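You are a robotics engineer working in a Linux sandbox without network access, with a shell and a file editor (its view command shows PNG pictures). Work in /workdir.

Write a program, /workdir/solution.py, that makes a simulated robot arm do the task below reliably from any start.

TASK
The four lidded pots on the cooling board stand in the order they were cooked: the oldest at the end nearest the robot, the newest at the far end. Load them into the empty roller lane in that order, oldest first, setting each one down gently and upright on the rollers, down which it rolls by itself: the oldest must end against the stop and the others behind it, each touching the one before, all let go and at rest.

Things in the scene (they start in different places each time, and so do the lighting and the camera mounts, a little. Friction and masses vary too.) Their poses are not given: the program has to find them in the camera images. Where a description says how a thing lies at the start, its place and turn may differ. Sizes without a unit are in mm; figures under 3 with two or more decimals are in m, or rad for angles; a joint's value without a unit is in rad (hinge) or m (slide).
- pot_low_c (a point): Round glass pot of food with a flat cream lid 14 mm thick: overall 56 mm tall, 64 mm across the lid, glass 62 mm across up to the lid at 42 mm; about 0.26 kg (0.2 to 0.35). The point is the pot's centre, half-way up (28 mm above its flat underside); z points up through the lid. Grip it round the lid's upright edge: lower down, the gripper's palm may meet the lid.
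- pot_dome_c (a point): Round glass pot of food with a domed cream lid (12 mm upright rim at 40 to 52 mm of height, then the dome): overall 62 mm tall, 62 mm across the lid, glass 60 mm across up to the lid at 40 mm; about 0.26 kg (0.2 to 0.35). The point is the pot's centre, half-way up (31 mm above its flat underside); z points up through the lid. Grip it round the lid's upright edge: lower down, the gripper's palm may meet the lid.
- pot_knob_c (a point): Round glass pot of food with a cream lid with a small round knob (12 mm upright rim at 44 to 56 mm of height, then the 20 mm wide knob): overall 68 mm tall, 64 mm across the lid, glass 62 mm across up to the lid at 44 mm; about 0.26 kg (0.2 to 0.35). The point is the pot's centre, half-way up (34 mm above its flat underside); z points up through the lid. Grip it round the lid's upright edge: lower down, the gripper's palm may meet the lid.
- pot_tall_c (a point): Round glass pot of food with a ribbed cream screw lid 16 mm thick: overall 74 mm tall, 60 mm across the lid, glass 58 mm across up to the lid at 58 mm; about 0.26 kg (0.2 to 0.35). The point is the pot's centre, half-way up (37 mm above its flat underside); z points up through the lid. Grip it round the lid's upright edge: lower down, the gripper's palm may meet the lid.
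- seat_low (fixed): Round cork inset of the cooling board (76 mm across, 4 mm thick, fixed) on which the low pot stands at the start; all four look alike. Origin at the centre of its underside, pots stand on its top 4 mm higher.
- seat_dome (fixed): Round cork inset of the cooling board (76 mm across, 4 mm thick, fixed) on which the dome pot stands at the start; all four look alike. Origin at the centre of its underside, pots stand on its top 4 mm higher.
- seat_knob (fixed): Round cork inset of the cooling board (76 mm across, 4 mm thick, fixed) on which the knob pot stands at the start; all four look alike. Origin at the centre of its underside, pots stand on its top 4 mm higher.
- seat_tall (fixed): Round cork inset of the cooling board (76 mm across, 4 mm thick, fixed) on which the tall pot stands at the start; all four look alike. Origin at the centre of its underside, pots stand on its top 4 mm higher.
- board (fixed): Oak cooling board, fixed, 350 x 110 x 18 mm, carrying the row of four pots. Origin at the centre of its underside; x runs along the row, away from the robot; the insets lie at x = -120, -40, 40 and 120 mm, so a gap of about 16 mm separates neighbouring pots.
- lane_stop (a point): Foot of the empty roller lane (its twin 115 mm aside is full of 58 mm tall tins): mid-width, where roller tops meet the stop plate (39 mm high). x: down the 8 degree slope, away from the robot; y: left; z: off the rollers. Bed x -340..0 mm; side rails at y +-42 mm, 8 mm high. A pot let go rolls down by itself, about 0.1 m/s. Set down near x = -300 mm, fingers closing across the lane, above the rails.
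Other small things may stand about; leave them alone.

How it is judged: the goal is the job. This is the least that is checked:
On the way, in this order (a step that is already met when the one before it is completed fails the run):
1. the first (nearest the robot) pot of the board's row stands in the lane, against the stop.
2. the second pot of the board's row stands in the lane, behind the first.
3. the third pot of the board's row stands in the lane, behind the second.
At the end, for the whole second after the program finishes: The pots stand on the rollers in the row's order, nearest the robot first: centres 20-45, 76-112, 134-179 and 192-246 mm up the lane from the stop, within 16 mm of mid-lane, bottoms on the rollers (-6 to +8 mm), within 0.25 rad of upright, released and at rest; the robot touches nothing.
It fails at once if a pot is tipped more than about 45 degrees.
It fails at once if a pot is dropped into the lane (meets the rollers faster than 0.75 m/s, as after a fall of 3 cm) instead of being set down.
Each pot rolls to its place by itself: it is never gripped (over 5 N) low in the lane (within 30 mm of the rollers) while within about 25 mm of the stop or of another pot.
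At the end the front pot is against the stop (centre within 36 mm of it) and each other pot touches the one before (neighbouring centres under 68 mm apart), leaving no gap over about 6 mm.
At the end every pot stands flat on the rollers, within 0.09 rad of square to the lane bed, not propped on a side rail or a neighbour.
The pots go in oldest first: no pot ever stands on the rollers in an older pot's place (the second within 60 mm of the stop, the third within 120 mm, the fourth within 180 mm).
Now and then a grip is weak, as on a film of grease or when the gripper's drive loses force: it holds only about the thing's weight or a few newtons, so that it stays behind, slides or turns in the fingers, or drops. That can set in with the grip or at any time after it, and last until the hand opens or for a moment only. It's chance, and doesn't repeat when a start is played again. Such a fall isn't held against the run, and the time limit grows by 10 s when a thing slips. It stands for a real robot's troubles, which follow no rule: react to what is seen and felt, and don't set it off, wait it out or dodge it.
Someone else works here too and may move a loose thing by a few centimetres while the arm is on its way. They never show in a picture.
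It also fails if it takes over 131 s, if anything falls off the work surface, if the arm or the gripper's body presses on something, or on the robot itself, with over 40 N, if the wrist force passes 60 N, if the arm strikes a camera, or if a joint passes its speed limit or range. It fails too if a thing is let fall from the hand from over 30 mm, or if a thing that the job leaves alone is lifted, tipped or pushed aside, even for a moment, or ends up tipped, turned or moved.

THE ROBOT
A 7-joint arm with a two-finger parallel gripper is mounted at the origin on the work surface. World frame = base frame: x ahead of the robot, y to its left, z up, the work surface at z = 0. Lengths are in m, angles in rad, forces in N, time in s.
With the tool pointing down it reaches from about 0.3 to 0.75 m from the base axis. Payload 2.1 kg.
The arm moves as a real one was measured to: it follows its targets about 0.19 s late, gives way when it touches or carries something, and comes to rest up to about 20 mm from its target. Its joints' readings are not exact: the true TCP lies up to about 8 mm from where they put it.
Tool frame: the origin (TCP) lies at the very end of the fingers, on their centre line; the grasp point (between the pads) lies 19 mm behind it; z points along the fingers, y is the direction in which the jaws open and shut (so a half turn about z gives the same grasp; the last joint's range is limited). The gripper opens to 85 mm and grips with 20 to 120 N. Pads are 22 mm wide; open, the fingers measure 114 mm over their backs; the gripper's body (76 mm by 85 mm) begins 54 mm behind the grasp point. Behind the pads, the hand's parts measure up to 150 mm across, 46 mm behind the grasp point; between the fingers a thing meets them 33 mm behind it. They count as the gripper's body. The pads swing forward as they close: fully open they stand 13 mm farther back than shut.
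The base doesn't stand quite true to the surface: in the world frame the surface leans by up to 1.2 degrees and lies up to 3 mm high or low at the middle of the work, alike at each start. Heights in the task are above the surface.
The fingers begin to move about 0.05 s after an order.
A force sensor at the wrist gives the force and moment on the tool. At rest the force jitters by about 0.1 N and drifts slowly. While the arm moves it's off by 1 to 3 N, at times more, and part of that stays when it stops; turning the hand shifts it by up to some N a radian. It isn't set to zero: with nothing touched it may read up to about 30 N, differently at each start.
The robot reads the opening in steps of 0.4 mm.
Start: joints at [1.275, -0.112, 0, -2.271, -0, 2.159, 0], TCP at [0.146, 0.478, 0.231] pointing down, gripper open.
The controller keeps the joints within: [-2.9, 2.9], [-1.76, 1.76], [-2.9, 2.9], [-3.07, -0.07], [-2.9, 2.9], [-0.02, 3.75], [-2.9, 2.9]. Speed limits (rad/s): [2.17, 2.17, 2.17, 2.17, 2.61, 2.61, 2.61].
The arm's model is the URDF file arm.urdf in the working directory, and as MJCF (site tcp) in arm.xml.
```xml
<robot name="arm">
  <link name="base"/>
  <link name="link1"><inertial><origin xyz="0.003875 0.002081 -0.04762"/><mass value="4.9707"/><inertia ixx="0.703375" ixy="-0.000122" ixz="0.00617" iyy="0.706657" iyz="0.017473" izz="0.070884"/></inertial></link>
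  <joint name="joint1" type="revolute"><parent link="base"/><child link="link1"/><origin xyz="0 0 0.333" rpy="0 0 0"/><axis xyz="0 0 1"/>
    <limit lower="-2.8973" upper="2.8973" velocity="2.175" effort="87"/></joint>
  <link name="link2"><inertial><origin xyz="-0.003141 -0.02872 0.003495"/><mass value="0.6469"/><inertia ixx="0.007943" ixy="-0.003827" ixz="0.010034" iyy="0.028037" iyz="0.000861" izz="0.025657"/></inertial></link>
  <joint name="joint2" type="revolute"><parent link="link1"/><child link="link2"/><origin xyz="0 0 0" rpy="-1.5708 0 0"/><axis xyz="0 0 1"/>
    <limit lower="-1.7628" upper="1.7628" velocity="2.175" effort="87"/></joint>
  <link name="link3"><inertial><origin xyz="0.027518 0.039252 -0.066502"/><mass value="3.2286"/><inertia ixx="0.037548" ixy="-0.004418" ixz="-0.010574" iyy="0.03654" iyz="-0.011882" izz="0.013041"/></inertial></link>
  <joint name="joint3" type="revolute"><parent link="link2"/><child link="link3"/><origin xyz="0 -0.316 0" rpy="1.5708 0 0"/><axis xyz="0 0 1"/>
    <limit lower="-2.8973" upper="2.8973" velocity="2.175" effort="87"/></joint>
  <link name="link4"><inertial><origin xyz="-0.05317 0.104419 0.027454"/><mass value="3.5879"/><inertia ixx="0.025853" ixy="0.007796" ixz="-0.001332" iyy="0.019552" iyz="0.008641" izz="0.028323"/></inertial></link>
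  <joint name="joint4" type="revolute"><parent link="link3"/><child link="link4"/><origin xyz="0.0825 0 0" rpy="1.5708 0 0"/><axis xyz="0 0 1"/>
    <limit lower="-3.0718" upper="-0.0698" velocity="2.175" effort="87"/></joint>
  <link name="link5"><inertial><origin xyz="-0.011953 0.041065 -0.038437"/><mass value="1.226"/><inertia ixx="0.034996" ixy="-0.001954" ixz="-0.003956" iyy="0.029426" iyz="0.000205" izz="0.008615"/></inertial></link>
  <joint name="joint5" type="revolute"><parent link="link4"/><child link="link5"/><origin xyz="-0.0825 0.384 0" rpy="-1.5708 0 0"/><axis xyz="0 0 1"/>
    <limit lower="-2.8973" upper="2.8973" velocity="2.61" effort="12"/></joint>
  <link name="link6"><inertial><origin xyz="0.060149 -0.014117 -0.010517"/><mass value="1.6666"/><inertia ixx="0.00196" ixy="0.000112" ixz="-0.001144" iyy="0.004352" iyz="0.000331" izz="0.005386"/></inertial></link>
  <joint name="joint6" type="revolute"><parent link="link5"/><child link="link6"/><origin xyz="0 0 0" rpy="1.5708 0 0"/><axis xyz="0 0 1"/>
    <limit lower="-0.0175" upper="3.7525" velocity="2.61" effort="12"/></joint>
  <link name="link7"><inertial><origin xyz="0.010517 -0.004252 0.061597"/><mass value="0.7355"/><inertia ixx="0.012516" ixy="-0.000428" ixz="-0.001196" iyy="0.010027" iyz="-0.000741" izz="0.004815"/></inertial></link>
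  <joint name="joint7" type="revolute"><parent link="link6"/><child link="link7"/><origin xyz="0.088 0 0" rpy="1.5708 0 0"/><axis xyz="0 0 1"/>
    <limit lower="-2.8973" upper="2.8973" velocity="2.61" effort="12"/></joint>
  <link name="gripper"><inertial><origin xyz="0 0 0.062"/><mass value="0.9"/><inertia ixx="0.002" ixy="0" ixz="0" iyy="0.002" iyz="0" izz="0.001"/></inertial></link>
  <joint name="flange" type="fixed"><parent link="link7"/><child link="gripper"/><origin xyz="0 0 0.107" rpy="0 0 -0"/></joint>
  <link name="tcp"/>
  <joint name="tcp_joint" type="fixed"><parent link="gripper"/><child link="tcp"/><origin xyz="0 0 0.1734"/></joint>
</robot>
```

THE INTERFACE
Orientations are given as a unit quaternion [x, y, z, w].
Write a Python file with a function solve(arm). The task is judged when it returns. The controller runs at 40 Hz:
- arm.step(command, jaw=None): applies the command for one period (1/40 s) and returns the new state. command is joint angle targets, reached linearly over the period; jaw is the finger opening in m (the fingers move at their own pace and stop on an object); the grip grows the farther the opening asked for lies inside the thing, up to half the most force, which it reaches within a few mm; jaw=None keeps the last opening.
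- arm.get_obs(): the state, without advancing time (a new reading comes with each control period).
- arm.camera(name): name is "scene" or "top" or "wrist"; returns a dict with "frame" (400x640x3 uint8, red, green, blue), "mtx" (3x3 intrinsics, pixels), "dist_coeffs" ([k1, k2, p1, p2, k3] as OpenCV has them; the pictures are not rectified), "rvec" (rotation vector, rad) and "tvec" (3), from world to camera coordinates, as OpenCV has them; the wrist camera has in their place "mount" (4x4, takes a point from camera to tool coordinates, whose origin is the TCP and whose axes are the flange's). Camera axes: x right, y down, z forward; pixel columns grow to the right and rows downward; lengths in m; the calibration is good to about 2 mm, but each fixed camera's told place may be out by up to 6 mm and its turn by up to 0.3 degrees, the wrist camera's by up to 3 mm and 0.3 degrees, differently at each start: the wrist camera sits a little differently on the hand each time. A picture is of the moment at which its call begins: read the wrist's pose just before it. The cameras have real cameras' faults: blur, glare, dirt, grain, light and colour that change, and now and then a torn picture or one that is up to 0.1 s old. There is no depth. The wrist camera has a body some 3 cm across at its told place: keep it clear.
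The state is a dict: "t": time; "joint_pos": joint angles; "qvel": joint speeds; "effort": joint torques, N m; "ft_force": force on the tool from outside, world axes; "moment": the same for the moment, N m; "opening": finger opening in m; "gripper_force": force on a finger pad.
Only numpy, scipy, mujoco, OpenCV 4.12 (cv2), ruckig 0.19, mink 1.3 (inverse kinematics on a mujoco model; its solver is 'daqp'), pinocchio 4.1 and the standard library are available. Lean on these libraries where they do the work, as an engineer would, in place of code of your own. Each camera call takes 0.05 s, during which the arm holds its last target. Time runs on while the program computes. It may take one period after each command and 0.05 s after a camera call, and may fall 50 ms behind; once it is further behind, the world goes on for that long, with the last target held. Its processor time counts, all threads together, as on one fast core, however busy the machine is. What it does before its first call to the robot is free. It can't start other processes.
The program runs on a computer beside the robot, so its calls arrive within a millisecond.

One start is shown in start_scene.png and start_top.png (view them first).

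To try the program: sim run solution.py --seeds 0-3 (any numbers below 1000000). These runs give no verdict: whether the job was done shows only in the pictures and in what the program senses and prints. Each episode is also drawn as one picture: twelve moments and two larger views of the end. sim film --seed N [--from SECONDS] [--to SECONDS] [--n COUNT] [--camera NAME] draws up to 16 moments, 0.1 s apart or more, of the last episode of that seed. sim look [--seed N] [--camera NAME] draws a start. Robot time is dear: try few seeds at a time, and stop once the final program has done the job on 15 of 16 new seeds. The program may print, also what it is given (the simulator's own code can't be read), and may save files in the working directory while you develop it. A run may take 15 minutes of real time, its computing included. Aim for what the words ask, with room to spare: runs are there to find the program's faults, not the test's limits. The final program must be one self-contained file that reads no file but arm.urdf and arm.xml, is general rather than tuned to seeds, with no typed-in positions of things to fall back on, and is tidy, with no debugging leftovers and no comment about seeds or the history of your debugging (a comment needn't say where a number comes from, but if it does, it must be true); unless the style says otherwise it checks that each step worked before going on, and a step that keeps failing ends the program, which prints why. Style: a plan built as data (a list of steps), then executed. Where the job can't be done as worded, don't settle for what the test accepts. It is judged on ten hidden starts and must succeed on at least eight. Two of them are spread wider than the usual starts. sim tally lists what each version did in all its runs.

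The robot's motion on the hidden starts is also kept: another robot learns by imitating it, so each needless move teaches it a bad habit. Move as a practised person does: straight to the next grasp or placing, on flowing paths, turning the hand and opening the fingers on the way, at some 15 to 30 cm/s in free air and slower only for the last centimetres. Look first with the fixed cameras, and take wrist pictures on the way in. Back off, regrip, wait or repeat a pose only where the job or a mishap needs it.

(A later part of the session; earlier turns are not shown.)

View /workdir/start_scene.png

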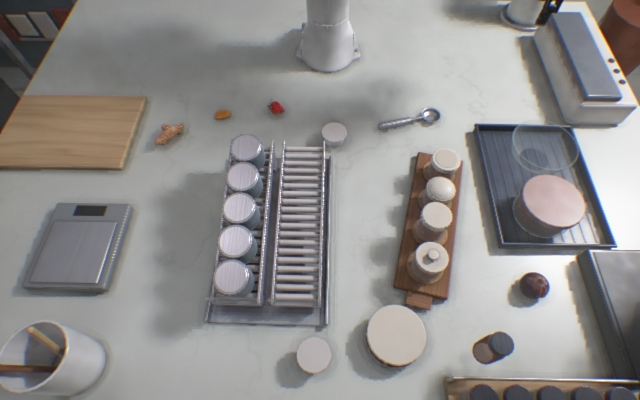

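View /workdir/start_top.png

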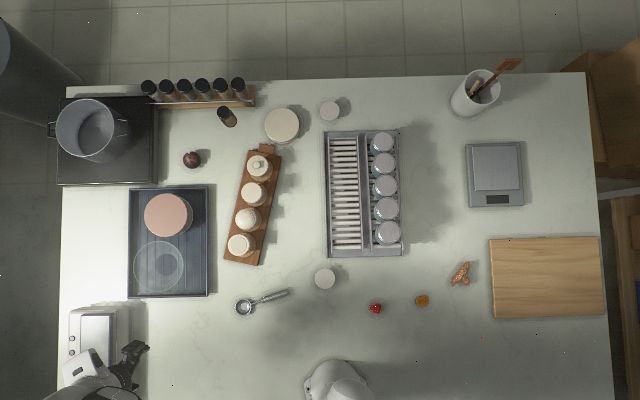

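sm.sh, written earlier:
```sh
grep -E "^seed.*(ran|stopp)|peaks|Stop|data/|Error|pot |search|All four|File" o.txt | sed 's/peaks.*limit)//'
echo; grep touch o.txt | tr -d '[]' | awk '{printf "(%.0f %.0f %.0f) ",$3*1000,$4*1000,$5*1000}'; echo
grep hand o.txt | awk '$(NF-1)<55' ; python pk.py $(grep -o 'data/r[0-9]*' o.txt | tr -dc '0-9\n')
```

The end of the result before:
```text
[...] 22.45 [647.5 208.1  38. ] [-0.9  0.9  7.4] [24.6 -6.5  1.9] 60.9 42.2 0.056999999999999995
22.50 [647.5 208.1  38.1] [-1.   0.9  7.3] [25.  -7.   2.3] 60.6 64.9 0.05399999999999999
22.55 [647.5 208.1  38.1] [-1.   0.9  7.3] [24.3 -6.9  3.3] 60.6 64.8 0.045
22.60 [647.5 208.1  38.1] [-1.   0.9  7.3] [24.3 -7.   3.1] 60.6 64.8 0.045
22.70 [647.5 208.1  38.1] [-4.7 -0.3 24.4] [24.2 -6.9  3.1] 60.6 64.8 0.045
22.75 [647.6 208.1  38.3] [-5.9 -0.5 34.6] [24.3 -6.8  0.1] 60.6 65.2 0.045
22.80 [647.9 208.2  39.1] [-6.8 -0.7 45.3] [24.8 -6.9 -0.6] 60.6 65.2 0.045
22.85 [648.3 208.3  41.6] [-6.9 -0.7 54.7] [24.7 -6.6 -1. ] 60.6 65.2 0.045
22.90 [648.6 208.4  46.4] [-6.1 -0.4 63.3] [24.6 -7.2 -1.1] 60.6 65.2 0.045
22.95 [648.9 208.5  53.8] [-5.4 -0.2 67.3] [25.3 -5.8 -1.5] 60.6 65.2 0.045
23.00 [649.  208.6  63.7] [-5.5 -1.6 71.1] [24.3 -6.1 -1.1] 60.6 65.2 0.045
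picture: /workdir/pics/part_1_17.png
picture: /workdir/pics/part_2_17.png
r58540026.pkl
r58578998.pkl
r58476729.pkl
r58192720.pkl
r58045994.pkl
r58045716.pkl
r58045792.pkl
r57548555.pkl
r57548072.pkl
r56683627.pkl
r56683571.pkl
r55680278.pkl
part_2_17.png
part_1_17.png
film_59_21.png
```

```bash
cd /workdir && cat -n solution.py | sed -n 1,430p
```

```bash
cd /workdir && cat -n solution.py | sed -n 430,900p; cat ed.py sm.sh devtail.py lg.py
```

```text
     1	"""Load the four pots from the cooling board into the empty roller lane, oldest first.
     2	
     3	The fixed cameras find the board, the pots and the lane. Wrist pictures taken on the way
     4	in correct each grasp and each placing, and the wrist force ends the set-down.
     5	A pose is (x, y, z, yaw) in the world frame.
     6	"""
     7	from collections import Counter, deque, namedtuple
     8	from collections.abc import Callable
     9	from dataclasses import dataclass
    10	
    11	import cv2
    12	import mink
    13	import mujoco
    14	import numpy as np
    15	import ruckig
    16	from scipy.spatial.transform import Rotation
    17	
    18	DT = 0.025
    19	
    20	# Pots: lid radius, and height of the top of the lid's upright rim.
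    21	Kind = namedtuple("Kind", "radius height")
    22	KINDS = (Kind(0.032, 0.056), Kind(0.031, 0.052), Kind(0.030, 0.074))  # low or knob, dome, tall
    23	ANY_KIND = Kind(0.031, 0.062)
    24	RIM = 0.013
    25	POT_WEIGHT = 2.6
    26	
    27	# Board.
    28	BOARD_HALF = (0.175, 0.055)
    29	BOARD_TOP = 0.018
    30	SEAT_TOP = 0.022
    31	WOOD = 0.26  # warmth (log of red over blue, less the picture's median) that wood and cork exceed
    32	SEATS = (-0.12, -0.04, 0.04, 0.12)
    33	
    34	# Lane. Its pose is that of the set-down spot, on the roller tops at mid-width.
    35	SLOPE = np.radians(8)
    36	SPOT_TO_STOP = 0.295
    37	SPOT_HEIGHT = 0.080
    38	PITCH = 0.0176
    39	ROLLERS = SPOT_TO_STOP - 0.012 - PITCH * np.arange(19)  # from the stop upwards
    40	RAIL_Y, RAIL_TOP = 0.044, 0.008
    41	TRAY_ENDS = (-0.074, 0.329)
    42	TWIN_Y = 0.115
    43	TIN_HEIGHT = 0.058
    44	ROLL_SPEED = 0.1
    45	
    46	# Hand.
    47	JAW_OPEN, JAW_GRIP, JAW_EMPTY = 0.085, 0.045, 0.053
    48	PAD_GIVE = 0.0018  # by which the opening reads less than a gripped lid's width
    49	GRIP_DEPTH = 0.030  # TCP below the top of the rim: the rim then lies mid-pad
    50	WEAK_SQUEEZE = 40.0  # N on a pad; a sound grip gives 60 or more
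    51	FAST, UP, DOWN, SLOW, TOUCH = 0.27, 0.22, 0.15, 0.09, 0.035
    52	TRIES = 5
    53	
    54	
    55	class Mishap(Exception):
    56	    """A step went wrong in a way that another try at the same pot may mend."""
    57	
    58	
    59	class Failure(Exception):
    60	    """The job cannot go on."""
    61	
    62	
    63	# ---------------------------------------------------------------- geometry
    64	
    65	def turn(yaw, tilt=0.0):
    66	    return Rotation.from_euler("ZY", [yaw, tilt]).as_matrix()
    67	
    68	
    69	def span(half, step):
    70	    n = round(half / step)
    71	    return np.arange(-n, n + 1) * step
    72	
    73	
    74	def lattice(*axes):
    75	    """All combinations of the axes' values, one to a row."""
    76	    return np.stack(np.meshgrid(*axes, indexing="ij"), -1).reshape(-1, len(axes))
    77	
    78	
    79	def place(poses, points, tilt=0.0):
    80	    """World positions (..., n, 3) of a model's n points for each of the poses (..., 4)."""
    81	    x, y, z = (points @ turn(0, tilt).T).astype(np.float32).T
    82	    px, py, pz, yaw = np.moveaxis(np.asarray(poses, np.float32), -1, 0)[..., None]
    83	    c, s = np.cos(yaw), np.sin(yaw)
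    84	    return np.stack([px + c * x - s * y, py + s * x + c * y, pz + z], -1)
    85	
    86	
    87	def transform(matrix, points):
    88	    return points @ matrix[:3, :3].T + matrix[:3, 3]
    89	
    90	
    91	def circle(n):
    92	    angles = np.linspace(0, 2 * np.pi, n, endpoint=False)
    93	    return np.stack([np.cos(angles), np.sin(angles), np.zeros(n)], -1)
    94	
    95	
    96	def distance(a, b):
    97	    """Distance in the horizontal plane."""
    98	    return np.linalg.norm(np.asarray(a)[..., :2] - np.asarray(b)[..., :2], axis=-1)
    99	
   100	
   101	def weighted_median(rows, weights):
   102	    rows, weights = np.array(rows), np.array(weights)
   103	    order = rows.argsort(0)
   104	    middle = (weights[order].cumsum(0) >= weights.sum() / 2).argmax(0)
   105	    return np.take_along_axis(rows, order, 0)[middle, np.arange(rows.shape[1])]
   106	
   107	
   108	# ---------------------------------------------------------------- vision
   109	
   110	class View:
   111	    """A picture, with the transform that takes points into its camera's frame."""
   112	
   113	    def __init__(self, shot, to_camera, blur):
   114	        self.to_camera = to_camera.astype(np.float32)
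   115	        self.eye = np.linalg.inv(to_camera)[:3, 3]
   116	        self.mtx = shot["mtx"].astype(np.float32)
   117	        self.radial = shot["dist_coeffs"][[0, 1, 4]].astype(np.float32)
   118	        rgb = cv2.log(cv2.GaussianBlur(shot["frame"].astype(np.float32), (0, 0), blur) + 12)
   119	        self.light = rgb[..., 1].copy()
   120	        self.warmth = rgb[..., 0] - rgb[..., 2]
   121	        self.warmth -= np.median(self.warmth[::8, ::8])
   122	
   123	    def project(self, points):
   124	        p = points.astype(np.float32) @ self.to_camera[:3, :3].T + self.to_camera[:3, 3]
   125	        x, y = p[..., 0] / p[..., 2], p[..., 1] / p[..., 2]
   126	        r2 = x * x + y * y
   127	        k1, k2, k3 = self.radial
   128	        s = 1 + r2 * (k1 + r2 * (k2 + r2 * k3))
   129	        return self.mtx[0, 0] * x * s + self.mtx[0, 2], self.mtx[1, 1] * y * s + self.mtx[1, 2]
   130	
   131	    def sample(self, image, points, second=None):
   132	        """The image's values at the points (a pair, given a second image); NaN out of sight."""
   133	        u, v = self.project(points)
   134	        columns, rows = u.reshape(-1, u.shape[-1]), v.reshape(-1, u.shape[-1])
   135	
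   136	        def read(source):
   137	            return cv2.remap(source, columns, rows, cv2.INTER_LINEAR,
   138	                             borderMode=cv2.BORDER_CONSTANT, borderValue=np.nan).reshape(u.shape)
   139	        return read(image) if second is None else (read(image), read(second))
   140	
   141	    def shows(self, point, margin):
   142	        u, v = self.project(point[:3])
   143	        rows, columns = self.light.shape
   144	        return margin < u < columns - margin and margin < v < rows - margin
   145	
   146	    def hide(self, points):
   147	        """Blank out what lies behind the convex body with these corners."""
   148	        hull = cv2.convexHull(np.stack(self.project(points), -1).astype(np.int32))
   149	        for image in (self.light, self.warmth):
   150	            cv2.fillConvexPoly(image, hull, np.nan)
   151	
   152	
   153	def search(score, pose, stages, up=(0, 0, 1)):
   154	    """Best (pose, score) on ever finer grids of (half-range, step) for x, y, z and yaw."""
   155	    for stage in stages:
   156	        steps = lattice(*(span(*axis) if axis else [0.0] for axis in stage))
   157	        basis = np.eye(4)
   158	        basis[:3, :3] = turn(pose[3]).T
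   159	        basis[2, :3] = up
   160	        poses = pose + steps @ basis
   161	        scores = score(poses)
   162	        pose = poses[scores.argmax()]
   163	    return pose, float(scores.max())
   164	
   165	
   166	def support(contrast, scale, least=0.5):
   167	    """Mean saturated contrast of the points in sight, marked down if few are in sight."""
   168	    seen = np.isfinite(contrast).sum(-1)
   169	    return np.nansum(np.tanh(contrast / scale), -1) / np.maximum(seen, least * contrast.shape[-1])
   170	
   171	
   172	def ridge(view, poses, points, across):
   173	    """How much lighter the lane's points are than both their sides."""
   174	    middle, left, right = (view.sample(view.light, place(poses, points + k * np.array(across), SLOPE))
   175	                           for k in (0, 1, -1))
   176	    return middle - np.maximum(left, right)
   177	
   178	
   179	def roller_ridges(view, poses, xs, ys=(-0.028, 0.0, 0.028)):
   180	    return ridge(view, poses, lattice(xs, ys, [-0.004]), (PITCH / 2, 0, 0))
   181	
   182	
   183	def rail_ridges(view, poses, xs, ys, width):
   184	    return ridge(view, poses, lattice(xs, ys, [RAIL_TOP]), (0, width, 0))
   185	
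   186	
   187	def tray_ends(view, poses):
   188	    """Contrast at both ends of the rack's grey base tray; it tells one roller from the next."""
   189	    def light(x):
   190	        return view.sample(view.light, place(poses, lattice([x], span(0.024, 0.008), [0.005 - SPOT_HEIGHT])))
   191	    return sum(support(light(x + outward) - light(x - outward), 0.15)
   192	               for x, outward in zip(TRAY_ENDS, (-0.005, 0.005)))
   193	
   194	
   195	def reach_map(view, image, yaw, tilt, height, step):
   196	    """The arm's reach as seen from above, rows along the yaw: (values, world points)."""
   197	    xs, ys = span(0.38, step), span(0.5, step)
   198	    points = place([0.52, 0.0, height, yaw], lattice(xs, ys, [0]), tilt).reshape(len(xs), len(ys), 3)
   199	    return np.nan_to_num(view.sample(image, points)), points
   200	
   201	
   202	def find_board(view):
   203	    """The board is the wood-coloured strip of the right size, best seen along its edges."""
   204	    step = 0.005
   205	    x, y = np.abs(np.meshgrid(*(span(h + 0.015, step) for h in BOARD_HALF), indexing="ij"))
   206	    wood = (x < BOARD_HALF[0] + step / 2) & (y < BOARD_HALF[1] + step / 2)
   207	    template = (wood * np.where(y > ANY_KIND.radius, 1.0, 0.2)).astype(np.float32)
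   208	    found = []
   209	    for yaw in np.radians(span(40, 2.5)):
   210	        warmth, points = reach_map(view, view.warmth, yaw, 0, BOARD_TOP, step)
   211	        match = cv2.matchTemplate(np.clip(warmth, 0, 0.4), template, cv2.TM_CCOEFF)
   212	        _, score, _, (j, i) = cv2.minMaxLoc(match)
   213	        found.append((np.r_[points[i + x.shape[0] // 2, j + x.shape[1] // 2], yaw], score))
   214	    return max(found, key=lambda f: f[1])[0]
   215	
   216	
   217	def find_rollers(view):
   218	    """Rough pose of the empty lane: the longest band striped at the rollers' pitch."""
   219	    step = 0.003
   220	    middle = ROLLERS.mean()
   221	    found = []
   222	    for yaw in np.radians(span(32, 4)):
   223	        light, points = reach_map(view, view.light, yaw, SLOPE, SPOT_HEIGHT - middle * np.sin(SLOPE), step)
   224	        stripes = np.tanh((light - cv2.blur(light, (1, 6))) / 0.1)
   225	        phase = (2 * np.pi * step / PITCH * np.arange(len(light), dtype=np.float32))[:, None]
   226	        strength = np.hypot(*(cv2.blur(stripes * wave(phase), (25, 18)) for wave in (np.cos, np.sin)))
   227	        _, score, _, (j, i) = cv2.minMaxLoc(cv2.blur(strength, (1, 101)))
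   228	        x, y, _ = points[i, j] - middle * turn(yaw, SLOPE)[:, 0]
   229	        found.append((np.array([x, y, SPOT_HEIGHT, yaw]), score))
   230	    return max(found, key=lambda f: f[1])[0]
   231	
   232	
   233	def fit_lane_afar(view, guess, reach):
   234	    """Pose of the whole, empty lane in a fixed camera's picture."""
   235	    def score(poses):
   236	        return (support(roller_ridges(view, poses, ROLLERS), 0.25) + 0.2 * tray_ends(view, poses)
   237	                + 0.6 * support(rail_ridges(view, poses, ROLLERS[::2], (-RAIL_Y, RAIL_Y), 0.005), 0.15))
   238	    return search(score, guess, (((reach, 0.003), (0.021, 0.003), None, (0.06, 0.02)),
   239	                                 ((0.003, 0.001), (0.004, 0.001), None, (0.02, 0.005))))
   240	
   241	
   242	def twin_side(views, poses):
   243	    """+1 if the lane of tins lies to the left of the empty one, else -1."""
   244	    def score(side):
   245	        rails = side * (TWIN_Y + np.array([-RAIL_Y, RAIL_Y]))
   246	        return sum(support(rail_ridges(view, pose, ROLLERS, rails, 0.005), 0.15)
   247	                   + support(np.abs(roller_ridges(view, pose, ROLLERS, [side * TWIN_Y])), 0.15)
   248	                   for view, pose in zip(views, poses))
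   249	    return max((-1, 1), key=score)
   250	
   251	
   252	def fit_lane_near(view, guess, side):
   253	    """Pose of the lane's upper end in a wrist picture, from its rails and its rollers' ends."""
   254	    along, rollers = np.linspace(-0.044, 0.036, 7), ROLLERS[-5:]
   255	
   256	    def inner_wall(poses, y, xs, lighter):
   257	        """Support for the side wall at y being darker than the points (across, up) from it."""
   258	        bright, wall = (view.sample(view.light, place(poses, lattice(xs, [np.sign(y) * across], [up]), SLOPE))
   259	                        for across, up in (lighter, (0.041, 0.0)))
   260	        return support(bright - wall, 0.2, 0.4)
   261	
   262	    def score(poses):
   263	        total = support(roller_ridges(view, poses, rollers, (-0.03, 0.03)), 0.2, 0.4)
   264	        for y in (-RAIL_Y, RAIL_Y, side * (TWIN_Y - RAIL_Y)):
   265	            total += 0.4 * np.maximum(support(rail_ridges(view, poses, along, [y], 0.004), 0.12, 0.4), 0)
   266	        for y in (-RAIL_Y, RAIL_Y):
   267	            total += 0.3 * inner_wall(poses, y, along, (RAIL_Y, RAIL_TOP))
   268	            total += 0.3 * inner_wall(poses, y, rollers, (0.036, -0.003))
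   269	        return total / 3.4 - 0.1 * (((poses - guess)[:, 2:] / (0.012, 0.08)) ** 2).sum(1)
   270	    return search(score, guess, (((0.009, 0.0045), (0.02, 0.002), (0.005, 0.005), (0.05, 0.025)),
   271	                                 ((0.003, 0.0015), (0.0015, 0.0005), (0.006, 0.002), (0.02, 0.01))))
   272	
   273	
   274	def against_board(light, warmth, light_out, warmth_out):
   275	    """A lid is mostly lighter than the board, and differs from it in colour even in shadow."""
   276	    lighter = light - light_out
   277	    return np.maximum(np.maximum(lighter, -0.4 * lighter), np.abs(warmth - warmth_out))
   278	
   279	
   280	def against_anything(light, warmth, light_out, warmth_out):
   281	    """A cream lid is warmer than the table, the rack and white things, and cooler than wood."""
   282	    return np.where(warmth_out > WOOD, warmth_out - warmth, 5 * (warmth - warmth_out))
   283	
   284	
   285	def lid_score(view, poses, radius, gap, contrast=against_board):
   286	    """Contrast across the outline of an upright lid whose top is centred on the poses."""
   287	    outward = circle(36)
   288	    rim = radius * outward
   289	    facing = ((view.eye - poses[:, :3].mean(0) - rim) * outward).sum(-1) > 0
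   290	    rim[facing, 2] = -RIM
   291	    inside, outside = (view.sample(view.light, poses[:, None, :3] + rim + k * gap * outward, view.warmth)
   292	                       for k in (-1, 1))
   293	    return support(contrast(*inside, *outside) * (inside[1] < WOOD), 0.3, 0.75)
   294	
   295	
   296	def spot_lid(view, guess, reach, allowed=None, heights=None, contrast=against_board):
   297	    """Rough centre of the top of the clearest lid within reach of the guess."""
   298	    def score(poses):
   299	        scores = lid_score(view, poses, ANY_KIND.radius, 0.004, contrast)
   300	        return scores if allowed is None else scores * allowed(poses)
   301	    pose, best = search(score, np.r_[guess[:3], 0], (((reach, 0.004), (reach, 0.004), heights, None),))
   302	    return pose[:3], best
   303	
   304	
   305	def fit_lid(view, guess, contrast):
   306	    """Exact centre of the top of a lid; its size in the picture gives its height."""
   307	    pose, ray = np.r_[guess, 0], (view.eye - guess) / (view.eye - guess)[2]
   308	    for gap, across, along in ((0.002, (0.0045, 0.0015), (0.024, 0.004)),
   309	                               (0.0012, (0.001, 0.0005), (0.004, 0.001))):
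   310	        pose, score = search(lambda poses: lid_score(view, poses, ANY_KIND.radius, gap, contrast), pose,
   311	                             ((across, across, along, None),), ray)
   312	    return pose[:3], score
   313	
   314	
   315	def fit_held_lid(view, hand, guess, radius):
   316	    """Where a gripped lid lies in hand axes, from its two sides against the dark pads."""
   317	    outward = circle(72)
   318	    outward = outward[np.abs(outward[:, 1]) > 0.9]
   319	
   320	    def score(poses):
   321	        inside, outside = (view.sample(view.light, transform(hand, poses[:, None, :3] + (radius + gap) * outward))
   322	                           for gap in (-0.001, 0.001))
   323	        return support(inside - outside, 0.3)
   324	    pose, best = search(score, np.array([0, 0, guess[2] - 0.008, 0]),
   325	                        ((None, (0.006, 0.0005), (0.018, 0.001), None),))
   326	    return pose[:3], best
   327	
   328	
   329	def bare_rollers(view, lane, xs):
   330	    """How many of the rollers at xs show their middle."""
   331	    ridges = roller_ridges(view, lane, xs, span(0.01, 0.0025)).reshape(len(xs), -1)
   332	    return int((ridges.mean(1) > 0.1).sum())
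   333	
   334	
   335	def lane_lid_score(view, lane, xs, kind):
   336	    """Best score of a pot standing at one of xs; its cream lid is warmer than the lane behind it."""
   337	    lids = place(lane, lattice(xs, span(0.012, 0.002), [kind.height]), SLOPE)
   338	    outward = circle(24)
   339	    outward = outward[outward[:, 0] < 0.3] @ turn(lane[3], SLOPE).T
   340	    inside, outside = (view.sample(view.warmth, lids[:, None] + (kind.radius + gap) * outward)
   341	                       for gap in (-0.005, 0.005))
   342	    return (support(inside - outside, 0.08) + 0.5 * lid_score(view, lids, kind.radius, 0.003)).max()
   343	
   344	
   345	# ---------------------------------------------------------------- motion
   346	
   347	class Axes:
   348	    """Jerk-limited motion of a few coordinates towards a goal that may change on the way."""
   349	
   350	    def __init__(self, start, acceleration):
   351	        n = len(start)
   352	        self.generator = ruckig.Ruckig(n, DT)
   353	        self.input, self.output = ruckig.InputParameter(n), ruckig.OutputParameter(n)
   354	        self.input.current_position = list(start)
   355	        self.input.max_acceleration = list(acceleration)
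   356	        self.input.max_jerk = [7 * a for a in acceleration]
   357	        self.input.synchronization = ruckig.Synchronization.Phase
   358	        self.aim(start, np.ones(n))
   359	
   360	    @property
   361	    def now(self):
   362	        return np.array(self.input.current_position)
   363	
   364	    @property
   365	    def speed(self):
   366	        return np.array(self.input.current_velocity)
   367	
   368	    def aim(self, goal, speed, end_speed=0.0):
   369	        self.goal = np.array(goal, float)
   370	        self.input.target_position = list(self.goal)
   371	        self.input.target_velocity = [end_speed] * len(goal)
   372	        self.input.max_velocity = list(speed)
   373	
   374	    def advance(self):
   375	        self.generator.update(self.input, self.output)
   376	        self.output.pass_to_input(self.input)
   377	        return self.now
   378	
   379	
   380	class Servo:
   381	    """Joint targets that make the arm follow a path, from a model of its springy drives."""
   382	
   383	    JOINT_STIFFNESS = np.diag([40.0, 30, 50, 25, 35, 25, 10])
   384	    JOINT_DAMPING = np.diag([4.4, 6.7, 5, 5.2, 3.3, 2, 1])
   385	    FLANGE_STIFFNESS = np.diag([400.0, 400, 400, 15, 15, 15])
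   386	    FLANGE_DAMPING = np.diag([37.0, 37, 37, 2, 2, 2])
   387	    FRICTION = np.array([0.75, 0.95, 0.55, 0.9, 0.7, 0.75, 0.43])
   388	    SAG = np.array([0, 1.8, 0, -0.7, 0, 0, 0])  # torque of the weight that the drives leave out
   389	    DELAY = 2.6  # periods
   390	
   391	    def __init__(self, model, q):
   392	        self.model, self.data = model, mujoco.MjData(model)
   393	        self.path = deque([q] * 4, maxlen=4)
   394	        self.speed, self.acceleration, self.trim = np.zeros((3, 7))
   395	
   396	    def extend(self, q):
   397	        speed = (q - self.path[-1]) / DT
   398	        self.acceleration += 0.6 * ((speed - self.speed) / DT - self.acceleration)
   399	        self.speed = speed
   400	        self.path.append(q)
   401	
   402	    def learn(self, measured):
   403	        due = self.path[0] + (3 - self.DELAY) * (self.path[1] - self.path[0])
   404	        self.trim = np.clip(self.trim + 2.5 * DT * (due - measured), -0.03, 0.03)
   405	
   406	    def command(self, load):
   407	        model, data = self.model, self.data
   408	        data.qpos[:] = self.path[-1]
   409	        mujoco.mj_forward(model, data)
   410	        jacobian, inertial = np.zeros((6, 7)), np.zeros(7)
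   411	        mujoco.mj_jacBody(model, data, jacobian[:3], jacobian[3:], model.body("gripper").id)
   412	        mujoco.mj_mulM(model, data, inertial, self.acceleration)
   413	        stiffness = self.JOINT_STIFFNESS + jacobian.T @ self.FLANGE_STIFFNESS @ jacobian
   414	        damping = self.JOINT_DAMPING + jacobian.T @ self.FLANGE_DAMPING @ jacobian
   415	        torque = (inertial + damping @ self.speed + self.FRICTION * np.tanh(self.speed / 0.02)
   416	                  - self.SAG + load * jacobian[2])
   417	        return self.path[-1] + np.linalg.solve(stiffness, torque) + self.trim
   418	
   419	
   420	class Robot:
   421	    """Moves the hand, level travel and height apart so that they blend into arcs."""
   422	
   423	    FLIP = np.diag([1.0, -1.0, -1.0])  # between tool axes and hand axes (z up)
   424	
   425	    def __init__(self, arm):
   426	        model = mujoco.MjModel.from_xml_path("arm.xml")
   427	        self.wanted, self.actual = mink.Configuration(model), mink.Configuration(model)
   428	        self.tcp_task = mink.FrameTask("tcp", "site", 1.0, 1.0, lm_damping=1e-3)
   429	        self.elbow_task = mink.PostureTask(model, [0, 0, 0.05, 0, 0, 0, 0])
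   430	        self.elbow_task.set_target(np.zeros(7))
```

```text
   430	        self.elbow_task.set_target(np.zeros(7))
   431	        self.limits = [mink.ConfigurationLimit(model)]
   432	        self.arm = arm
   433	        self.forces = deque(maxlen=12)
   434	        self.read(arm.get_obs())
   435	        self.wanted.update(self.actual.q)
   436	        yaw = np.arctan2(self.hand[1, 0], self.hand[0, 0])
   437	        self.level = Axes([*self.position[:2], yaw, 0.0], (0.7, 0.7, 3.0, 1.5))
   438	        self.height = Axes([self.position[2]], (0.8,))
   439	        self.servo = Servo(model, self.next_joints())
   440	        self.jaw, self.load = JAW_OPEN, 0.0
   441	        self.clock = self.last_glance = self.time
   442	
   443	    def read(self, obs):
   444	        self.time, self.opening, self.squeeze = obs["t"], obs["opening"], obs["gripper_force"]
   445	        self.actual.update(np.array(obs["joint_pos"]))
   446	        self.hand = self.actual.get_transform_frame_to_world("tcp", "site").as_matrix()
   447	        self.hand[:3, :3] = self.hand[:3, :3] @ self.FLIP
   448	        self.position = self.hand[:3, 3]
   449	        self.forces.append(obs["ft_force"][2])
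   450	
   451	    @property
   452	    def to_go(self):
   453	        """Level distance from the commanded point to the goal."""
   454	        return distance(self.level.now, self.level.goal)
   455	
   456	    @property
   457	    def pace(self):
   458	        """Commanded level speed."""
   459	        return np.hypot(*self.level.speed[:2])
   460	
   461	    def pressed(self, unloaded):
   462	        """Upward force on the hand, lasting two readings, over the unloaded reading."""
   463	        return min(self.forces[-1], self.forces[-2]) - unloaded
   464	
   465	    def travel(self, point, yaw, tilt=0.0):
   466	        goal = np.array([point[0], point[1], yaw, tilt])
   467	        if np.array_equal(goal, self.level.goal):
   468	            return
   469	        way = np.abs(goal - self.level.now)[:2]
   470	        share = np.maximum(way / (np.linalg.norm(way) + 1e-9), 0.4)
   471	        self.level.aim(goal, [*(FAST * share), 1.2, 0.5])
   472	
   473	    def lift(self, z, speed, end_speed=0.0):
   474	        self.height.aim([z], [speed], end_speed)
   475	
   476	    def halt(self):
   477	        x, y, yaw, tilt = self.level.now + 0.25 * self.level.speed
   478	        self.travel((x, y), yaw, tilt)
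   479	        self.lift(self.height.now[0] + 0.15 * max(self.height.speed[0], 0), FAST)
   480	
   481	    def next_joints(self):
   482	        x, y, yaw, tilt = self.level.advance()
   483	        self.tcp_task.set_target(mink.SE3.from_rotation_and_translation(
   484	            mink.SO3.from_matrix(turn(yaw, tilt) @ self.FLIP), np.r_[x, y, self.height.advance()]))
   485	        for _ in range(2):
   486	            self.wanted.integrate_inplace(mink.solve_ik(
   487	                self.wanted, [self.tcp_task, self.elbow_task], DT, "daqp", 1e-6, limits=self.limits), DT)
   488	        return self.wanted.q
   489	
   490	    def tick(self, lead=0, touching=False):
   491	        """One control period; the path makes up for time that a picture took or will take."""
   492	        periods = int(np.clip(round((self.time - self.clock) / DT) + 1 + lead, 1, 3))
   493	        if periods == 1 + lead and not touching:
   494	            self.servo.learn(self.actual.q)
   495	        self.clock = self.time + DT * (1 + lead)
   496	        for _ in range(periods):
   497	            self.servo.extend(self.next_joints())
   498	        self.read(self.arm.step(self.servo.command(self.load), self.jaw))
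   499	
   500	    def wait(self, seconds, touching=False):
   501	        for _ in range(round(seconds / DT)):
   502	            self.tick(touching=touching)
   503	
   504	    def settle(self):
   505	        while self.to_go > 0.001 or abs(self.height.now[0] - self.height.goal[0]) > 0.001:
   506	            self.tick()
   507	        self.wait(0.2)
   508	
   509	    def glance_due(self, interval):
   510	        return self.time - self.last_glance >= interval
   511	
   512	    def glance(self):
   513	        """A wrist picture taken in passing; the hand's pose stays that of its moment."""
   514	        self.tick(lead=1)
   515	        shot = self.arm.camera("wrist")
   516	        to_hand = shot["mount"].copy()
   517	        to_hand[:3] = self.FLIP @ to_hand[:3]
   518	        self.time = self.last_glance = self.arm.get_obs()["t"]
   519	        return View(shot, np.linalg.inv(self.hand @ to_hand), 1.2)
   520	
   521	    def hide_fingers(self, view):
   522	        finger = np.vstack([lattice((-0.014, 0.014), (-0.003, 0.014), [0.004]),
   523	                            lattice((-0.024, 0.014), (-0.003, 0.05), [0.055])]) + [0, self.opening / 2, 0]
   524	        for side in (-1, 1):
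   525	            view.hide(transform(self.hand, finger * [1, side, 1]))
   526	
   527	    def look(self, name, count=1):
   528	        """A fixed camera's view; the median of several pictures drops torn ones."""
   529	        shots = [self.arm.camera(name) for _ in range(count)]
   530	        shot = dict(shots[0], frame=np.median([s["frame"] for s in shots], 0)) if count > 1 else shots[0]
   531	        to_camera = np.eye(4)
   532	        to_camera[:3, :3], to_camera[:3, 3] = cv2.Rodrigues(shot["rvec"])[0], shot["tvec"]
   533	        self.time = self.arm.get_obs()["t"]
   534	        return View(shot, to_camera, 0.6)
   535	
   536	
   537	# ---------------------------------------------------------------- the job
   538	
   539	@dataclass(eq=False)
   540	class Pot:
   541	    number: int
   542	    lid: np.ndarray = None  # centre of the top of its rim
   543	    yaw: float = 0.0  # of the hand that grips it
   544	    seen_from: float = 0.0  # the wrist camera's height above the lid when it was measured
   545	    contrast: Callable = against_board  # how its lid stands out where it is
   546	    kind: Kind = ANY_KIND
   547	    gripped_at: float = 0.0  # height of the TCP
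   548	    in_hand: np.ndarray = None  # the lid's centre in hand axes, while it is held
   549	    loaded_at: float = None  # when it was let go in the lane
   550	
   551	
   552	class Job:
   553	    def __init__(self, robot):
   554	        self.robot = robot
   555	        self.pots = [Pot(n + 1) for n in range(len(SEATS))]
   556	        self.lane_fits, self.lane_weights = [], []
   557	        self.skew = 0.0  # how far off the jaws' middle the wrist camera sees a gripped lid
   558	
   559	    # What is where
   560	
   561	    def survey(self, _):
   562	        """Find the board, its pots and the empty lane with the fixed cameras."""
   563	        top, scene = (self.robot.look(name, 3) for name in ("top", "scene"))
   564	        for view in (top, scene):
   565	            board = find_board(view)
   566	            seats = place(board, lattice(SEATS, [0], [SEAT_TOP - BOARD_TOP + ANY_KIND.height]))
   567	            lids, scores = zip(*(spot_lid(view, seat, 0.016) for seat in seats))
   568	            if np.median(scores) > 0.55 and min(scores) > 0.25:
   569	                break
   570	        else:
   571	            raise Mishap("the board with its four pots is not to be seen")
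   572	        for pot, lid in zip(self.pots, lids):
   573	            pot.lid, pot.yaw = lid, board[3]
   574	        for view in (top, scene):
   575	            guess, score = fit_lane_afar(view, find_rollers(view), 0.045)
   576	            if score > 0.8:
   577	                break
   578	        else:
   579	            raise Mishap("the empty lane is not to be seen")
   580	        poses, scores = zip(*((guess, score) if other is view else fit_lane_afar(other, guess, 0.009)
   581	                              for other in (top, scene)))
   582	        self.lane = self.lane_afar = np.average(poses, 0, np.maximum(scores, 0) ** 2)
   583	        self.twin = twin_side((top, scene), poses)
   584	        self.board, self.lane_in_scene, self.first_look = board, poses[1], top
   585	
   586	    def from_lane(self, points):
   587	        """Level coordinates of points: down the lane from the spot, and towards the tins."""
   588	        return (np.asarray(points)[..., :2] - self.lane[:2]) @ turn(self.lane[3])[:2, :2] * (1, self.twin)
   589	
   590	    def board_gap(self, points):
   591	        """Level gap between the points and the board; negative over it."""
   592	        local = (points[:, :2] - self.board[:2]) @ turn(self.board[3])[:2, :2]
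   593	        return (np.abs(local) - BOARD_HALF).max(1)
   594	
   595	    def rack_gap(self, points):
   596	        """Level gap between the points and the rack; negative over it."""
   597	        along, aside = self.from_lane(points).T
   598	        return np.max([TRAY_ENDS[0] - along, along - TRAY_ENDS[1], -RAIL_Y - aside, aside - TWIN_Y - RAIL_Y], 0)
   599	
   600	    def rack_top(self, point):
   601	        """Height of the part of the rack that lies between the point and the set-down spot."""
   602	        return self.lane[2] + (TIN_HEIGHT + 0.005 if self.from_lane(point)[1] > RAIL_Y else RAIL_TOP + 0.01)
   603	
   604	    def other_lids(self, pot):
   605	        return [other.lid for other in self.pots if other.number > pot.number]
   606	
   607	    def clear_of(self, things):
   608	        """A test for places where a pot can stand: not on the tins, nor on any of the things."""
   609	        def allowed(poses):
   610	            free = (self.rack_gap(poses) > 0) | (self.from_lane(poses)[:, 1] < TWIN_Y - RAIL_Y)
   611	            for thing in things:
   612	                free &= distance(poses, thing) > 0.045
   613	            return free
   614	        return allowed
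   615	
   616	    def see_lid(self, pot, view):
   617	        """The pot's lid in a wrist picture, or None; it is sought afar too, as it may have been moved."""
   618	        self.robot.hide_fingers(view)
   619	        near, near_score = spot_lid(view, pot.lid, 0.008, contrast=pot.contrast)
   620	        far, far_score = spot_lid(view, pot.lid, 0.06, self.clear_of(self.other_lids(pot)), contrast=pot.contrast)
   621	        lid, score = fit_lid(view, far if far_score > near_score + 0.1 else near, pot.contrast)
   622	        print("lid", round(self.robot.time, 2), lid.round(4), round(score, 2), round(near_score, 2), round(far_score, 2), self.robot.position.round(3))
   623	        return lid if score > 0.3 else None
   624	
   625	    def see_in_hand(self, pot, view):
   626	        """Follow the held lid, which may slide in the fingers."""
   627	        lid, score = fit_held_lid(view, self.robot.hand, pot.in_hand, pot.kind.radius)
   628	        print("hand", round(self.robot.time, 2), lid.round(4), round(score, 2), round(pot.in_hand[2], 4), round(self.robot.arm.get_obs()["gripper_force"]), round(self.robot.opening, 4))
   629	        if score > 0.7:
   630	            if abs(lid[2] - pot.in_hand[2]) > 0.003:
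   631	                pot.in_hand[2] = lid[2]
   632	            if abs(lid[1] - self.skew) > 0.001:
   633	                pot.in_hand[1] = self.skew = lid[1]
   634	
   635	    def see_lane(self, pot, view):
   636	        """Add a wrist picture's fit of the lane, trusted less the faster the hand moves."""
   637	        robot = self.robot
   638	        robot.hide_fingers(view)
   639	        rim = (pot.kind.radius + 0.003) * circle(16) + pot.in_hand
   640	        view.hide(transform(robot.hand, np.vstack([rim, rim - [0, 0, pot.kind.height + 0.003]])))
   641	        pose, score = fit_lane_near(view, self.lane_afar, self.twin)
   642	        across = turn(self.lane_afar[3], SLOPE)[:, 1:]
   643	        print("lane", round(robot.time, 2), ((pose[:3] - self.lane_afar[:3]) @ across).round(4), round(pose[3] - self.lane_afar[3], 3), round(score, 2), round(robot.pace, 2))
   644	        if score > 0.25:
   645	            self.lane_fits.append((pose[:3] - self.lane_afar[:3]) @ across)
   646	            self.lane_weights.append(1 / (1 + (robot.pace / 0.08) ** 2))
   647	            self.lane = self.lane_afar + np.r_[across @ weighted_median(self.lane_fits, self.lane_weights), 0]
   648	
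   649	    def lane_is_known(self):
   650	        """Whether at least two wrist pictures, taken slowly enough, agree on where mid-lane is."""
   651	        if len(self.lane_fits) < 2:
   652	            return False
   653	        middle = weighted_median(self.lane_fits, self.lane_weights)[0]
   654	        agreeing = [w for fit, w in zip(self.lane_fits, self.lane_weights) if abs(fit[0] - middle) < 0.003]
   655	        return len(agreeing) > 1 and sum(agreeing) > 1
   656	
   657	    def has_arrived(self, pot):
   658	        """Whether the rollers at the pot's place are hidden, with no clearer lid farther up the lane."""
   659	        view, lane = self.robot.look("scene"), self.lane_in_scene
   660	        x = self.place_in_lane(pot)
   661	        there, short = (lane_lid_score(view, lane, xs, pot.kind)
   662	                        for xs in (x + span(0.02, 0.002), np.arange(x - 0.026, -0.02, -0.002)))
   663	        under = ROLLERS[np.abs(ROLLERS - x + 0.015) < pot.kind.radius]
   664	        print("arr", round(self.robot.time - pot.loaded_at, 2), bare_rollers(view, lane, under), round(there, 2), round(short, 2))
   665	        return bare_rollers(view, lane, under) < 2 and there > short - 0.15
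   666	
   667	    def place_in_lane(self, pot):
   668	        """How far down the lane from the spot the pot's centre comes to rest."""
   669	        return SPOT_TO_STOP + pot.kind.radius - sum(2 * p.kind.radius for p in self.pots[:pot.number])
   670	
   671	    def set_down_point(self, pot):
   672	        """Where the TCP is when the held pot stands on the set-down spot."""
   673	        return self.lane[:3] - turn(self.lane[3], SLOPE) @ (pot.in_hand - [0, 0, pot.kind.height])
   674	
   675	    def check_held(self):
   676	        if self.robot.opening < JAW_EMPTY:
   677	            raise Mishap("it slipped from the fingers")
   678	
   679	    # The steps
   680	
   681	    def reach(self, pot):
   682	        """Come over the lid and on down round it, following it in the wrist pictures."""
   683	        robot = self.robot
   684	        cruise = max(self.rack_top(pot.lid) + 0.025, pot.lid[2] + 0.075)
   685	        deadline = robot.time + 7
   686	        sightings, sure, sinking, unloaded = [], False, False, np.median(robot.forces)
   687	        robot.jaw = JAW_OPEN
   688	        while True:
   689	            aim = pot.lid - self.skew * turn(pot.yaw)[:, 1]
   690	            robot.travel(aim, pot.yaw)
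   691	            off, above = distance(robot.position, aim), robot.position[2] - pot.lid[2]
   692	            sinking = sure and (sinking or robot.to_go < 0.01)
   693	            if sinking:
   694	                robot.lift(pot.lid[2] - GRIP_DEPTH, DOWN if above > 0.01 else SLOW)
   695	            elif robot.to_go < 0.09:
   696	                robot.lift(pot.lid[2] + 0.025, DOWN)
   697	            else:
   698	                glide = FAST * (robot.height.now[0] - cruise) / robot.to_go
   699	                robot.lift(cruise, UP if glide < 0 else np.clip(1.5 * glide, TOUCH, DOWN))
   700	            if sinking and above < 0.004 - GRIP_DEPTH and off < 0.005:
   701	                return
   702	            if above > 0.015:
   703	                unloaded = np.median(robot.forces)
   704	            elif robot.pressed(unloaded) > 10:
   705	                raise Mishap("the fingers met something on the way down")
   706	            if robot.time > deadline:
   707	                raise Mishap("the fingers did not get round it" if sure else "it is not to be seen")
   708	            if off > 0.085 or above < 0.015 or not robot.glance_due(0.14):
   709	                robot.tick()
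   710	                continue
   711	            view = robot.glance()
   712	            lid = self.see_lid(pot, view) if view.shows(pot.lid, 60) else None
   713	            if lid is not None:
   714	                agreeing = [s for s in sightings[-2:] if distance(s, lid) < 0.005]
   715	                sure = (bool(agreeing) and off < 0.04) or (sure and distance(lid, pot.lid) < 0.008)
   716	                sightings.append(np.r_[lid, view.eye[2] - lid[2]])
   717	                # A picture taken at speed may be stale: a big change needs a second one.
   718	                if agreeing or distance(lid, pot.lid) < 0.008 or robot.pace < 0.08:
   719	                    x, y, z, pot.seen_from = np.median(agreeing + sightings[-1:], 0)
   720	                    pot.lid = np.array([x, y, z])
   721	
   722	    def grip(self, pot):
   723	        """Close on the lid, softly for the last millimetres; its width tells which pot this is."""
   724	        robot = self.robot
   725	        for jaw in np.r_[[0.067] * 4, np.arange(0.066, 0.053, -0.0015), [JAW_GRIP] * 4]:
   726	            robot.jaw = jaw
   727	            robot.tick(touching=True)
   728	        if not JAW_EMPTY < robot.opening < 0.067:
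   729	            raise Mishap(f"the fingers closed to {1000 * robot.opening:.0f} mm")
   730	        pot.kind = min(KINDS, key=lambda kind: abs(2 * kind.radius - PAD_GIVE - robot.opening))
   731	        height = pot.lid[2] - pot.seen_from * (pot.kind.radius / ANY_KIND.radius - 1)
   732	        pot.gripped_at = robot.position[2]
   733	        pot.in_hand = np.array([0, self.skew, height - pot.gripped_at])
   734	        print("grip", round(robot.time, 2), round(robot.opening, 4), pot.lid.round(4), (robot.position - pot.lid).round(4), round(height - pot.kind.height, 4), "moved", round(1e3 * float(distance(pot.lid, place(self.board, np.array([[SEATS[pot.number - 1], 0, 0]]))[0]))))
   735	
   736	    def confirm(self, pot):
   737	        """See that the pot has rolled to its place, giving it more time if it needs it."""
   738	        while not self.has_arrived(pot):
   739	            if self.robot.time > pot.loaded_at + 8:
   740	                raise Failure(f"pot {pot.number} has not rolled to its place")
   741	            self.robot.wait(0.25, touching=True)
   742	
   743	    def carrying_height(self, pot):
   744	        """TCP height at which the pot passes over the other pots and the rack."""
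   745	        clearance = max(self.rack_top(pot.lid) + 0.025, SEAT_TOP + 0.095)
   746	        return max(clearance + pot.kind.height - pot.in_hand[2], pot.gripped_at + 0.05)
   747	
   748	    def pick_up(self, pot):
   749	        """Start the lift, feeling whether the grip holds."""
   750	        robot = self.robot
   751	        robot.load = POT_WEIGHT
   752	        while robot.height.now[0] < pot.gripped_at + 0.04:
   753	            if robot.squeeze < WEAK_SQUEEZE:
   754	                raise Mishap("the grip is weak")
   755	            robot.lift(self.carrying_height(pot), UP)
   756	            robot.tick()
   757	
   758	    def carry(self, pot):
   759	        """Take the pot over the lane, until it is lined up above the rails."""
   760	        robot = self.robot
   761	        deadline = robot.time + 8
   762	        arriving = False
   763	        while True:
   764	            goal = self.set_down_point(pot)
   765	            robot.travel(goal, self.lane[3], SLOPE)
   766	            arriving = arriving or robot.to_go < 0.045
   767	            if arriving:
   768	                robot.lift(goal[2] + 0.022, DOWN)
   769	            else:
   770	                robot.lift(self.carrying_height(pot), UP)
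   771	            if arriving and robot.to_go < 0.004 and self.lane_is_known():
   772	                return
   773	            if robot.time > deadline:
   774	                raise Failure("the wrist camera does not show the lane")
   775	            near = distance(robot.position, goal) < 0.06
   776	            if robot.glance_due(0.14 if near and not self.lane_is_known() else 0.4):
   777	                view = robot.glance()
   778	                self.see_in_hand(pot, view)
   779	                if near:
   780	                    self.see_lane(pot, view)
   781	            else:
   782	                robot.tick()
   783	            self.check_held()
   784	
   785	    def set_down(self, pot):
   786	        """Lower the pot until the rollers bear it."""
   787	        robot = self.robot
   788	        floor = self.set_down_point(pot)
   789	        robot.travel(floor, self.lane[3], SLOPE)
   790	        unloaded = np.median(robot.forces)
   791	        deadline = robot.time + 4
   792	        while True:
   793	            above = robot.position[2] - floor[2]
   794	            if robot.height.now[0] > floor[2] + 0.009:
   795	                robot.lift(floor[2] + 0.008, DOWN, -TOUCH)
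   796	            else:
   797	                robot.lift(floor[2] - 0.04, TOUCH)
   798	            if above > 0.007:
   799	                unloaded = np.median(robot.forces)
   800	            if robot.pressed(unloaded) > (3.5 if above < 0.007 else 6):
   801	                break
   802	            if above < -0.025 or robot.time > deadline:
   803	                raise Failure(f"pot {pot.number} does not meet the rollers")
   804	            robot.tick(touching=above < 0.003)
   805	            self.check_held()
   806	        print("touch", round(robot.time, 2), (robot.position - floor).round(4))
   807	        robot.load = 0.0
   808	        robot.lift(robot.position[2], SLOW)
   809	
   810	    def release(self, pot):
   811	        """Open the fingers and rise clear of the pot as it rolls away."""
   812	        robot = self.robot
   813	        robot.jaw = JAW_OPEN
   814	        deadline = robot.time + 1.5
   815	        while robot.opening < 2 * pot.kind.radius + 0.004:
   816	            robot.tick(touching=True)
   817	            if robot.time > deadline:
   818	                raise Failure("the fingers do not open")
   819	        clear = robot.position[2] + pot.in_hand[2] + 0.012
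   820	        pot.in_hand, pot.loaded_at = None, robot.time
   821	        robot.lift(clear + 0.04, UP)
   822	        while robot.height.now[0] < clear:
   823	            robot.tick()
   824	
   825	    def let_rest(self, pot):
   826	        """Stand by for as long as the pot takes to roll to its place."""
   827	        self.robot.wait(pot.loaded_at + 1.1 + self.place_in_lane(pot) / ROLL_SPEED - self.robot.time)
   828	
   829	    # After a mishap
   830	
   831	    def recover(self, pot):
   832	        """Get ready for another try at the pot; returns the step to go on with, None if it is loaded."""
   833	        robot = self.robot
   834	        held = pot.in_hand is not None
   835	        robot.halt()
   836	        if held and self.put_back(pot):
   837	            return self.grip
   838	        where = robot.position.copy() if held else pot.lid
   839	        robot.jaw, robot.load, pot.in_hand = JAW_OPEN, 0.0, None
   840	        robot.lift(max(robot.height.goal[0], pot.lid[2] + 0.035), DOWN)
   841	        robot.settle()
   842	        if held and distance(where, pot.lid) < 0.02:
   843	            return self.reach
   844	        if held and abs(self.from_lane(where)[1]) < RAIL_Y:
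   845	            pot.loaded_at = robot.time
   846	            self.let_rest(pot)
   847	            if any(self.has_arrived(pot) for _ in range(TRIES)):
   848	                return None
   849	        self.search_for(pot, where)
   850	        return self.reach
   851	
   852	    def put_back(self, pot):
   853	        """Stand a weakly held pot back where it was and open round it; False if it has slipped out."""
   854	        robot = self.robot
   855	        unloaded = np.median(robot.forces)
   856	        while robot.opening > JAW_EMPTY and robot.squeeze > 1:
   857	            robot.lift(pot.gripped_at, SLOW)
   858	            robot.tick()
   859	            down = abs(robot.height.now[0] - pot.gripped_at) < 0.0005 and robot.height.speed[0] <= 0
   860	            if down or robot.pressed(unloaded) > 6:
   861	                robot.jaw, robot.load, pot.in_hand = JAW_OPEN, 0.0, None
   862	                robot.wait(0.1, touching=True)
   863	                robot.settle()
   864	                return True
   865	        robot.halt()
   866	        return False
   867	
   868	    def search_for(self, pot, where):
   869	        """Look from above for a pot that stands somewhere near the place, and choose how to grip it."""
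   870	        robot = self.robot
   871	        things = self.other_lids(pot)
   872	        bystander, score = spot_lid(self.first_look, np.r_[where[:2], ANY_KIND.height], 0.16,
   873	                                    lambda poses: np.minimum(self.board_gap(poses), self.rack_gap(poses)) > 0.03)
   874	        if score > 0.3:
   875	            things.append(bystander)
   876	        free = self.clear_of(things)
   877	        grounds = ((against_board, lambda poses: free(poses) & (self.board_gap(poses) < 0), 0.02),
   878	                   (against_anything, lambda poses: free(poses) & (self.board_gap(poses) > -0.02), 0.04))
   879	        robot.lift(0.21, DOWN)
   880	        robot.travel(where, pot.yaw)
   881	        robot.settle()
   882	        for _ in range(TRIES):
   883	            view = robot.glance()
   884	            robot.hide_fingers(view)
   885	            for contrast, allowed, spread in grounds:
   886	                guess = np.r_[where[:2], ANY_KIND.height + spread - 0.004]
   887	                rough, score = spot_lid(view, guess, 0.11, allowed, (spread, 0.02), contrast)
   888	                print("search", round(robot.time, 2), contrast.__name__, rough.round(4), round(score, 2), things[-1:], len(things))
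   889	                if score > 0.62:
   890	                    pot.lid, pot.contrast = fit_lid(view, rough, contrast)[0], contrast
   891	                    pot.yaw = self.roomiest_yaw(pot.lid, things, pot.yaw)
   892	                    return
   893	            robot.wait(0.3)
   894	        raise Failure(f"pot {pot.number} stands upright nowhere near where it was lost")
   895	
   896	    def roomiest_yaw(self, lid, things, usual):
   897	        """The least turn of the hand that leaves the open fingers room beside the things and the rack."""
   898	        if abs(self.from_lane(lid)[1]) < RAIL_Y:
   899	            return self.lane[3]
   900	
s=open('solution.py').read()
def rep(a,b,new):
    global s
    i=s.index(a);j=s.index(b,i);s=s[:i]+new+s[j:]
def sub(a,b):
    global s
    assert s.count(a)==1,(a,s.count(a));s=s.replace(a,b)
def save():open('solution.py','w').write(s);open('dev.py','w').write(s+open('devtail.py').read())
grep -E "^seed.*(ran|stopp)|peaks|Stop|data/|Error|pot |search|All four|File" o.txt | sed 's/peaks.*limit)//'
echo; grep touch o.txt | tr -d '[]' | awk '{printf "(%.0f %.0f %.0f) ",$3*1000,$4*1000,$5*1000}'; echo
grep hand o.txt | awk '$(NF-1)<55' ; python pk.py $(grep -o 'data/r[0-9]*' o.txt | tr -dc '0-9\n')

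_solve=solve
def solve(arm):
    import pickle,time,traceback
    D=dict(log=[],pics=[])
    class P:
        def step(s,q,jaw=None):
            o=arm.step(q,jaw);D['log'].append((o,np.array(q),jaw));return o
        def get_obs(s):return arm.get_obs()
        def camera(s,n):
            o=arm.get_obs();c=arm.camera(n);D['pics'].append((n,o,c));return c
    name=f'data/r{time.time_ns()%10**13//10**5}.pkl'
    try:_solve(P())
    except Exception: print(traceback.format_exc())
    for _,_,c in D['pics']:c['frame']=cv2.imencode('.jpg',c['frame'][...,::-1],[1,96])[1].ravel()
    print(name);pickle.dump(D,open(name,'wb'))
from show import *
D=load(sys.argv[1]);a,b=map(float,sys.argv[2:4]);k=int(sys.argv[4])
for o,q,j in [l for l in D['log'] if a<=l[0]['t']<=b][::k]:
    p=fk(o['joint_pos'])[:3,3];print('%.2f'%o['t'],(p*1e3).round(1),((fk(q)[:3,3]-p)*1e3).round(1),o['ft_force'].round(1),'%.1f %.1f'%(o['opening']*1e3,o['gripper_force']),j)
```

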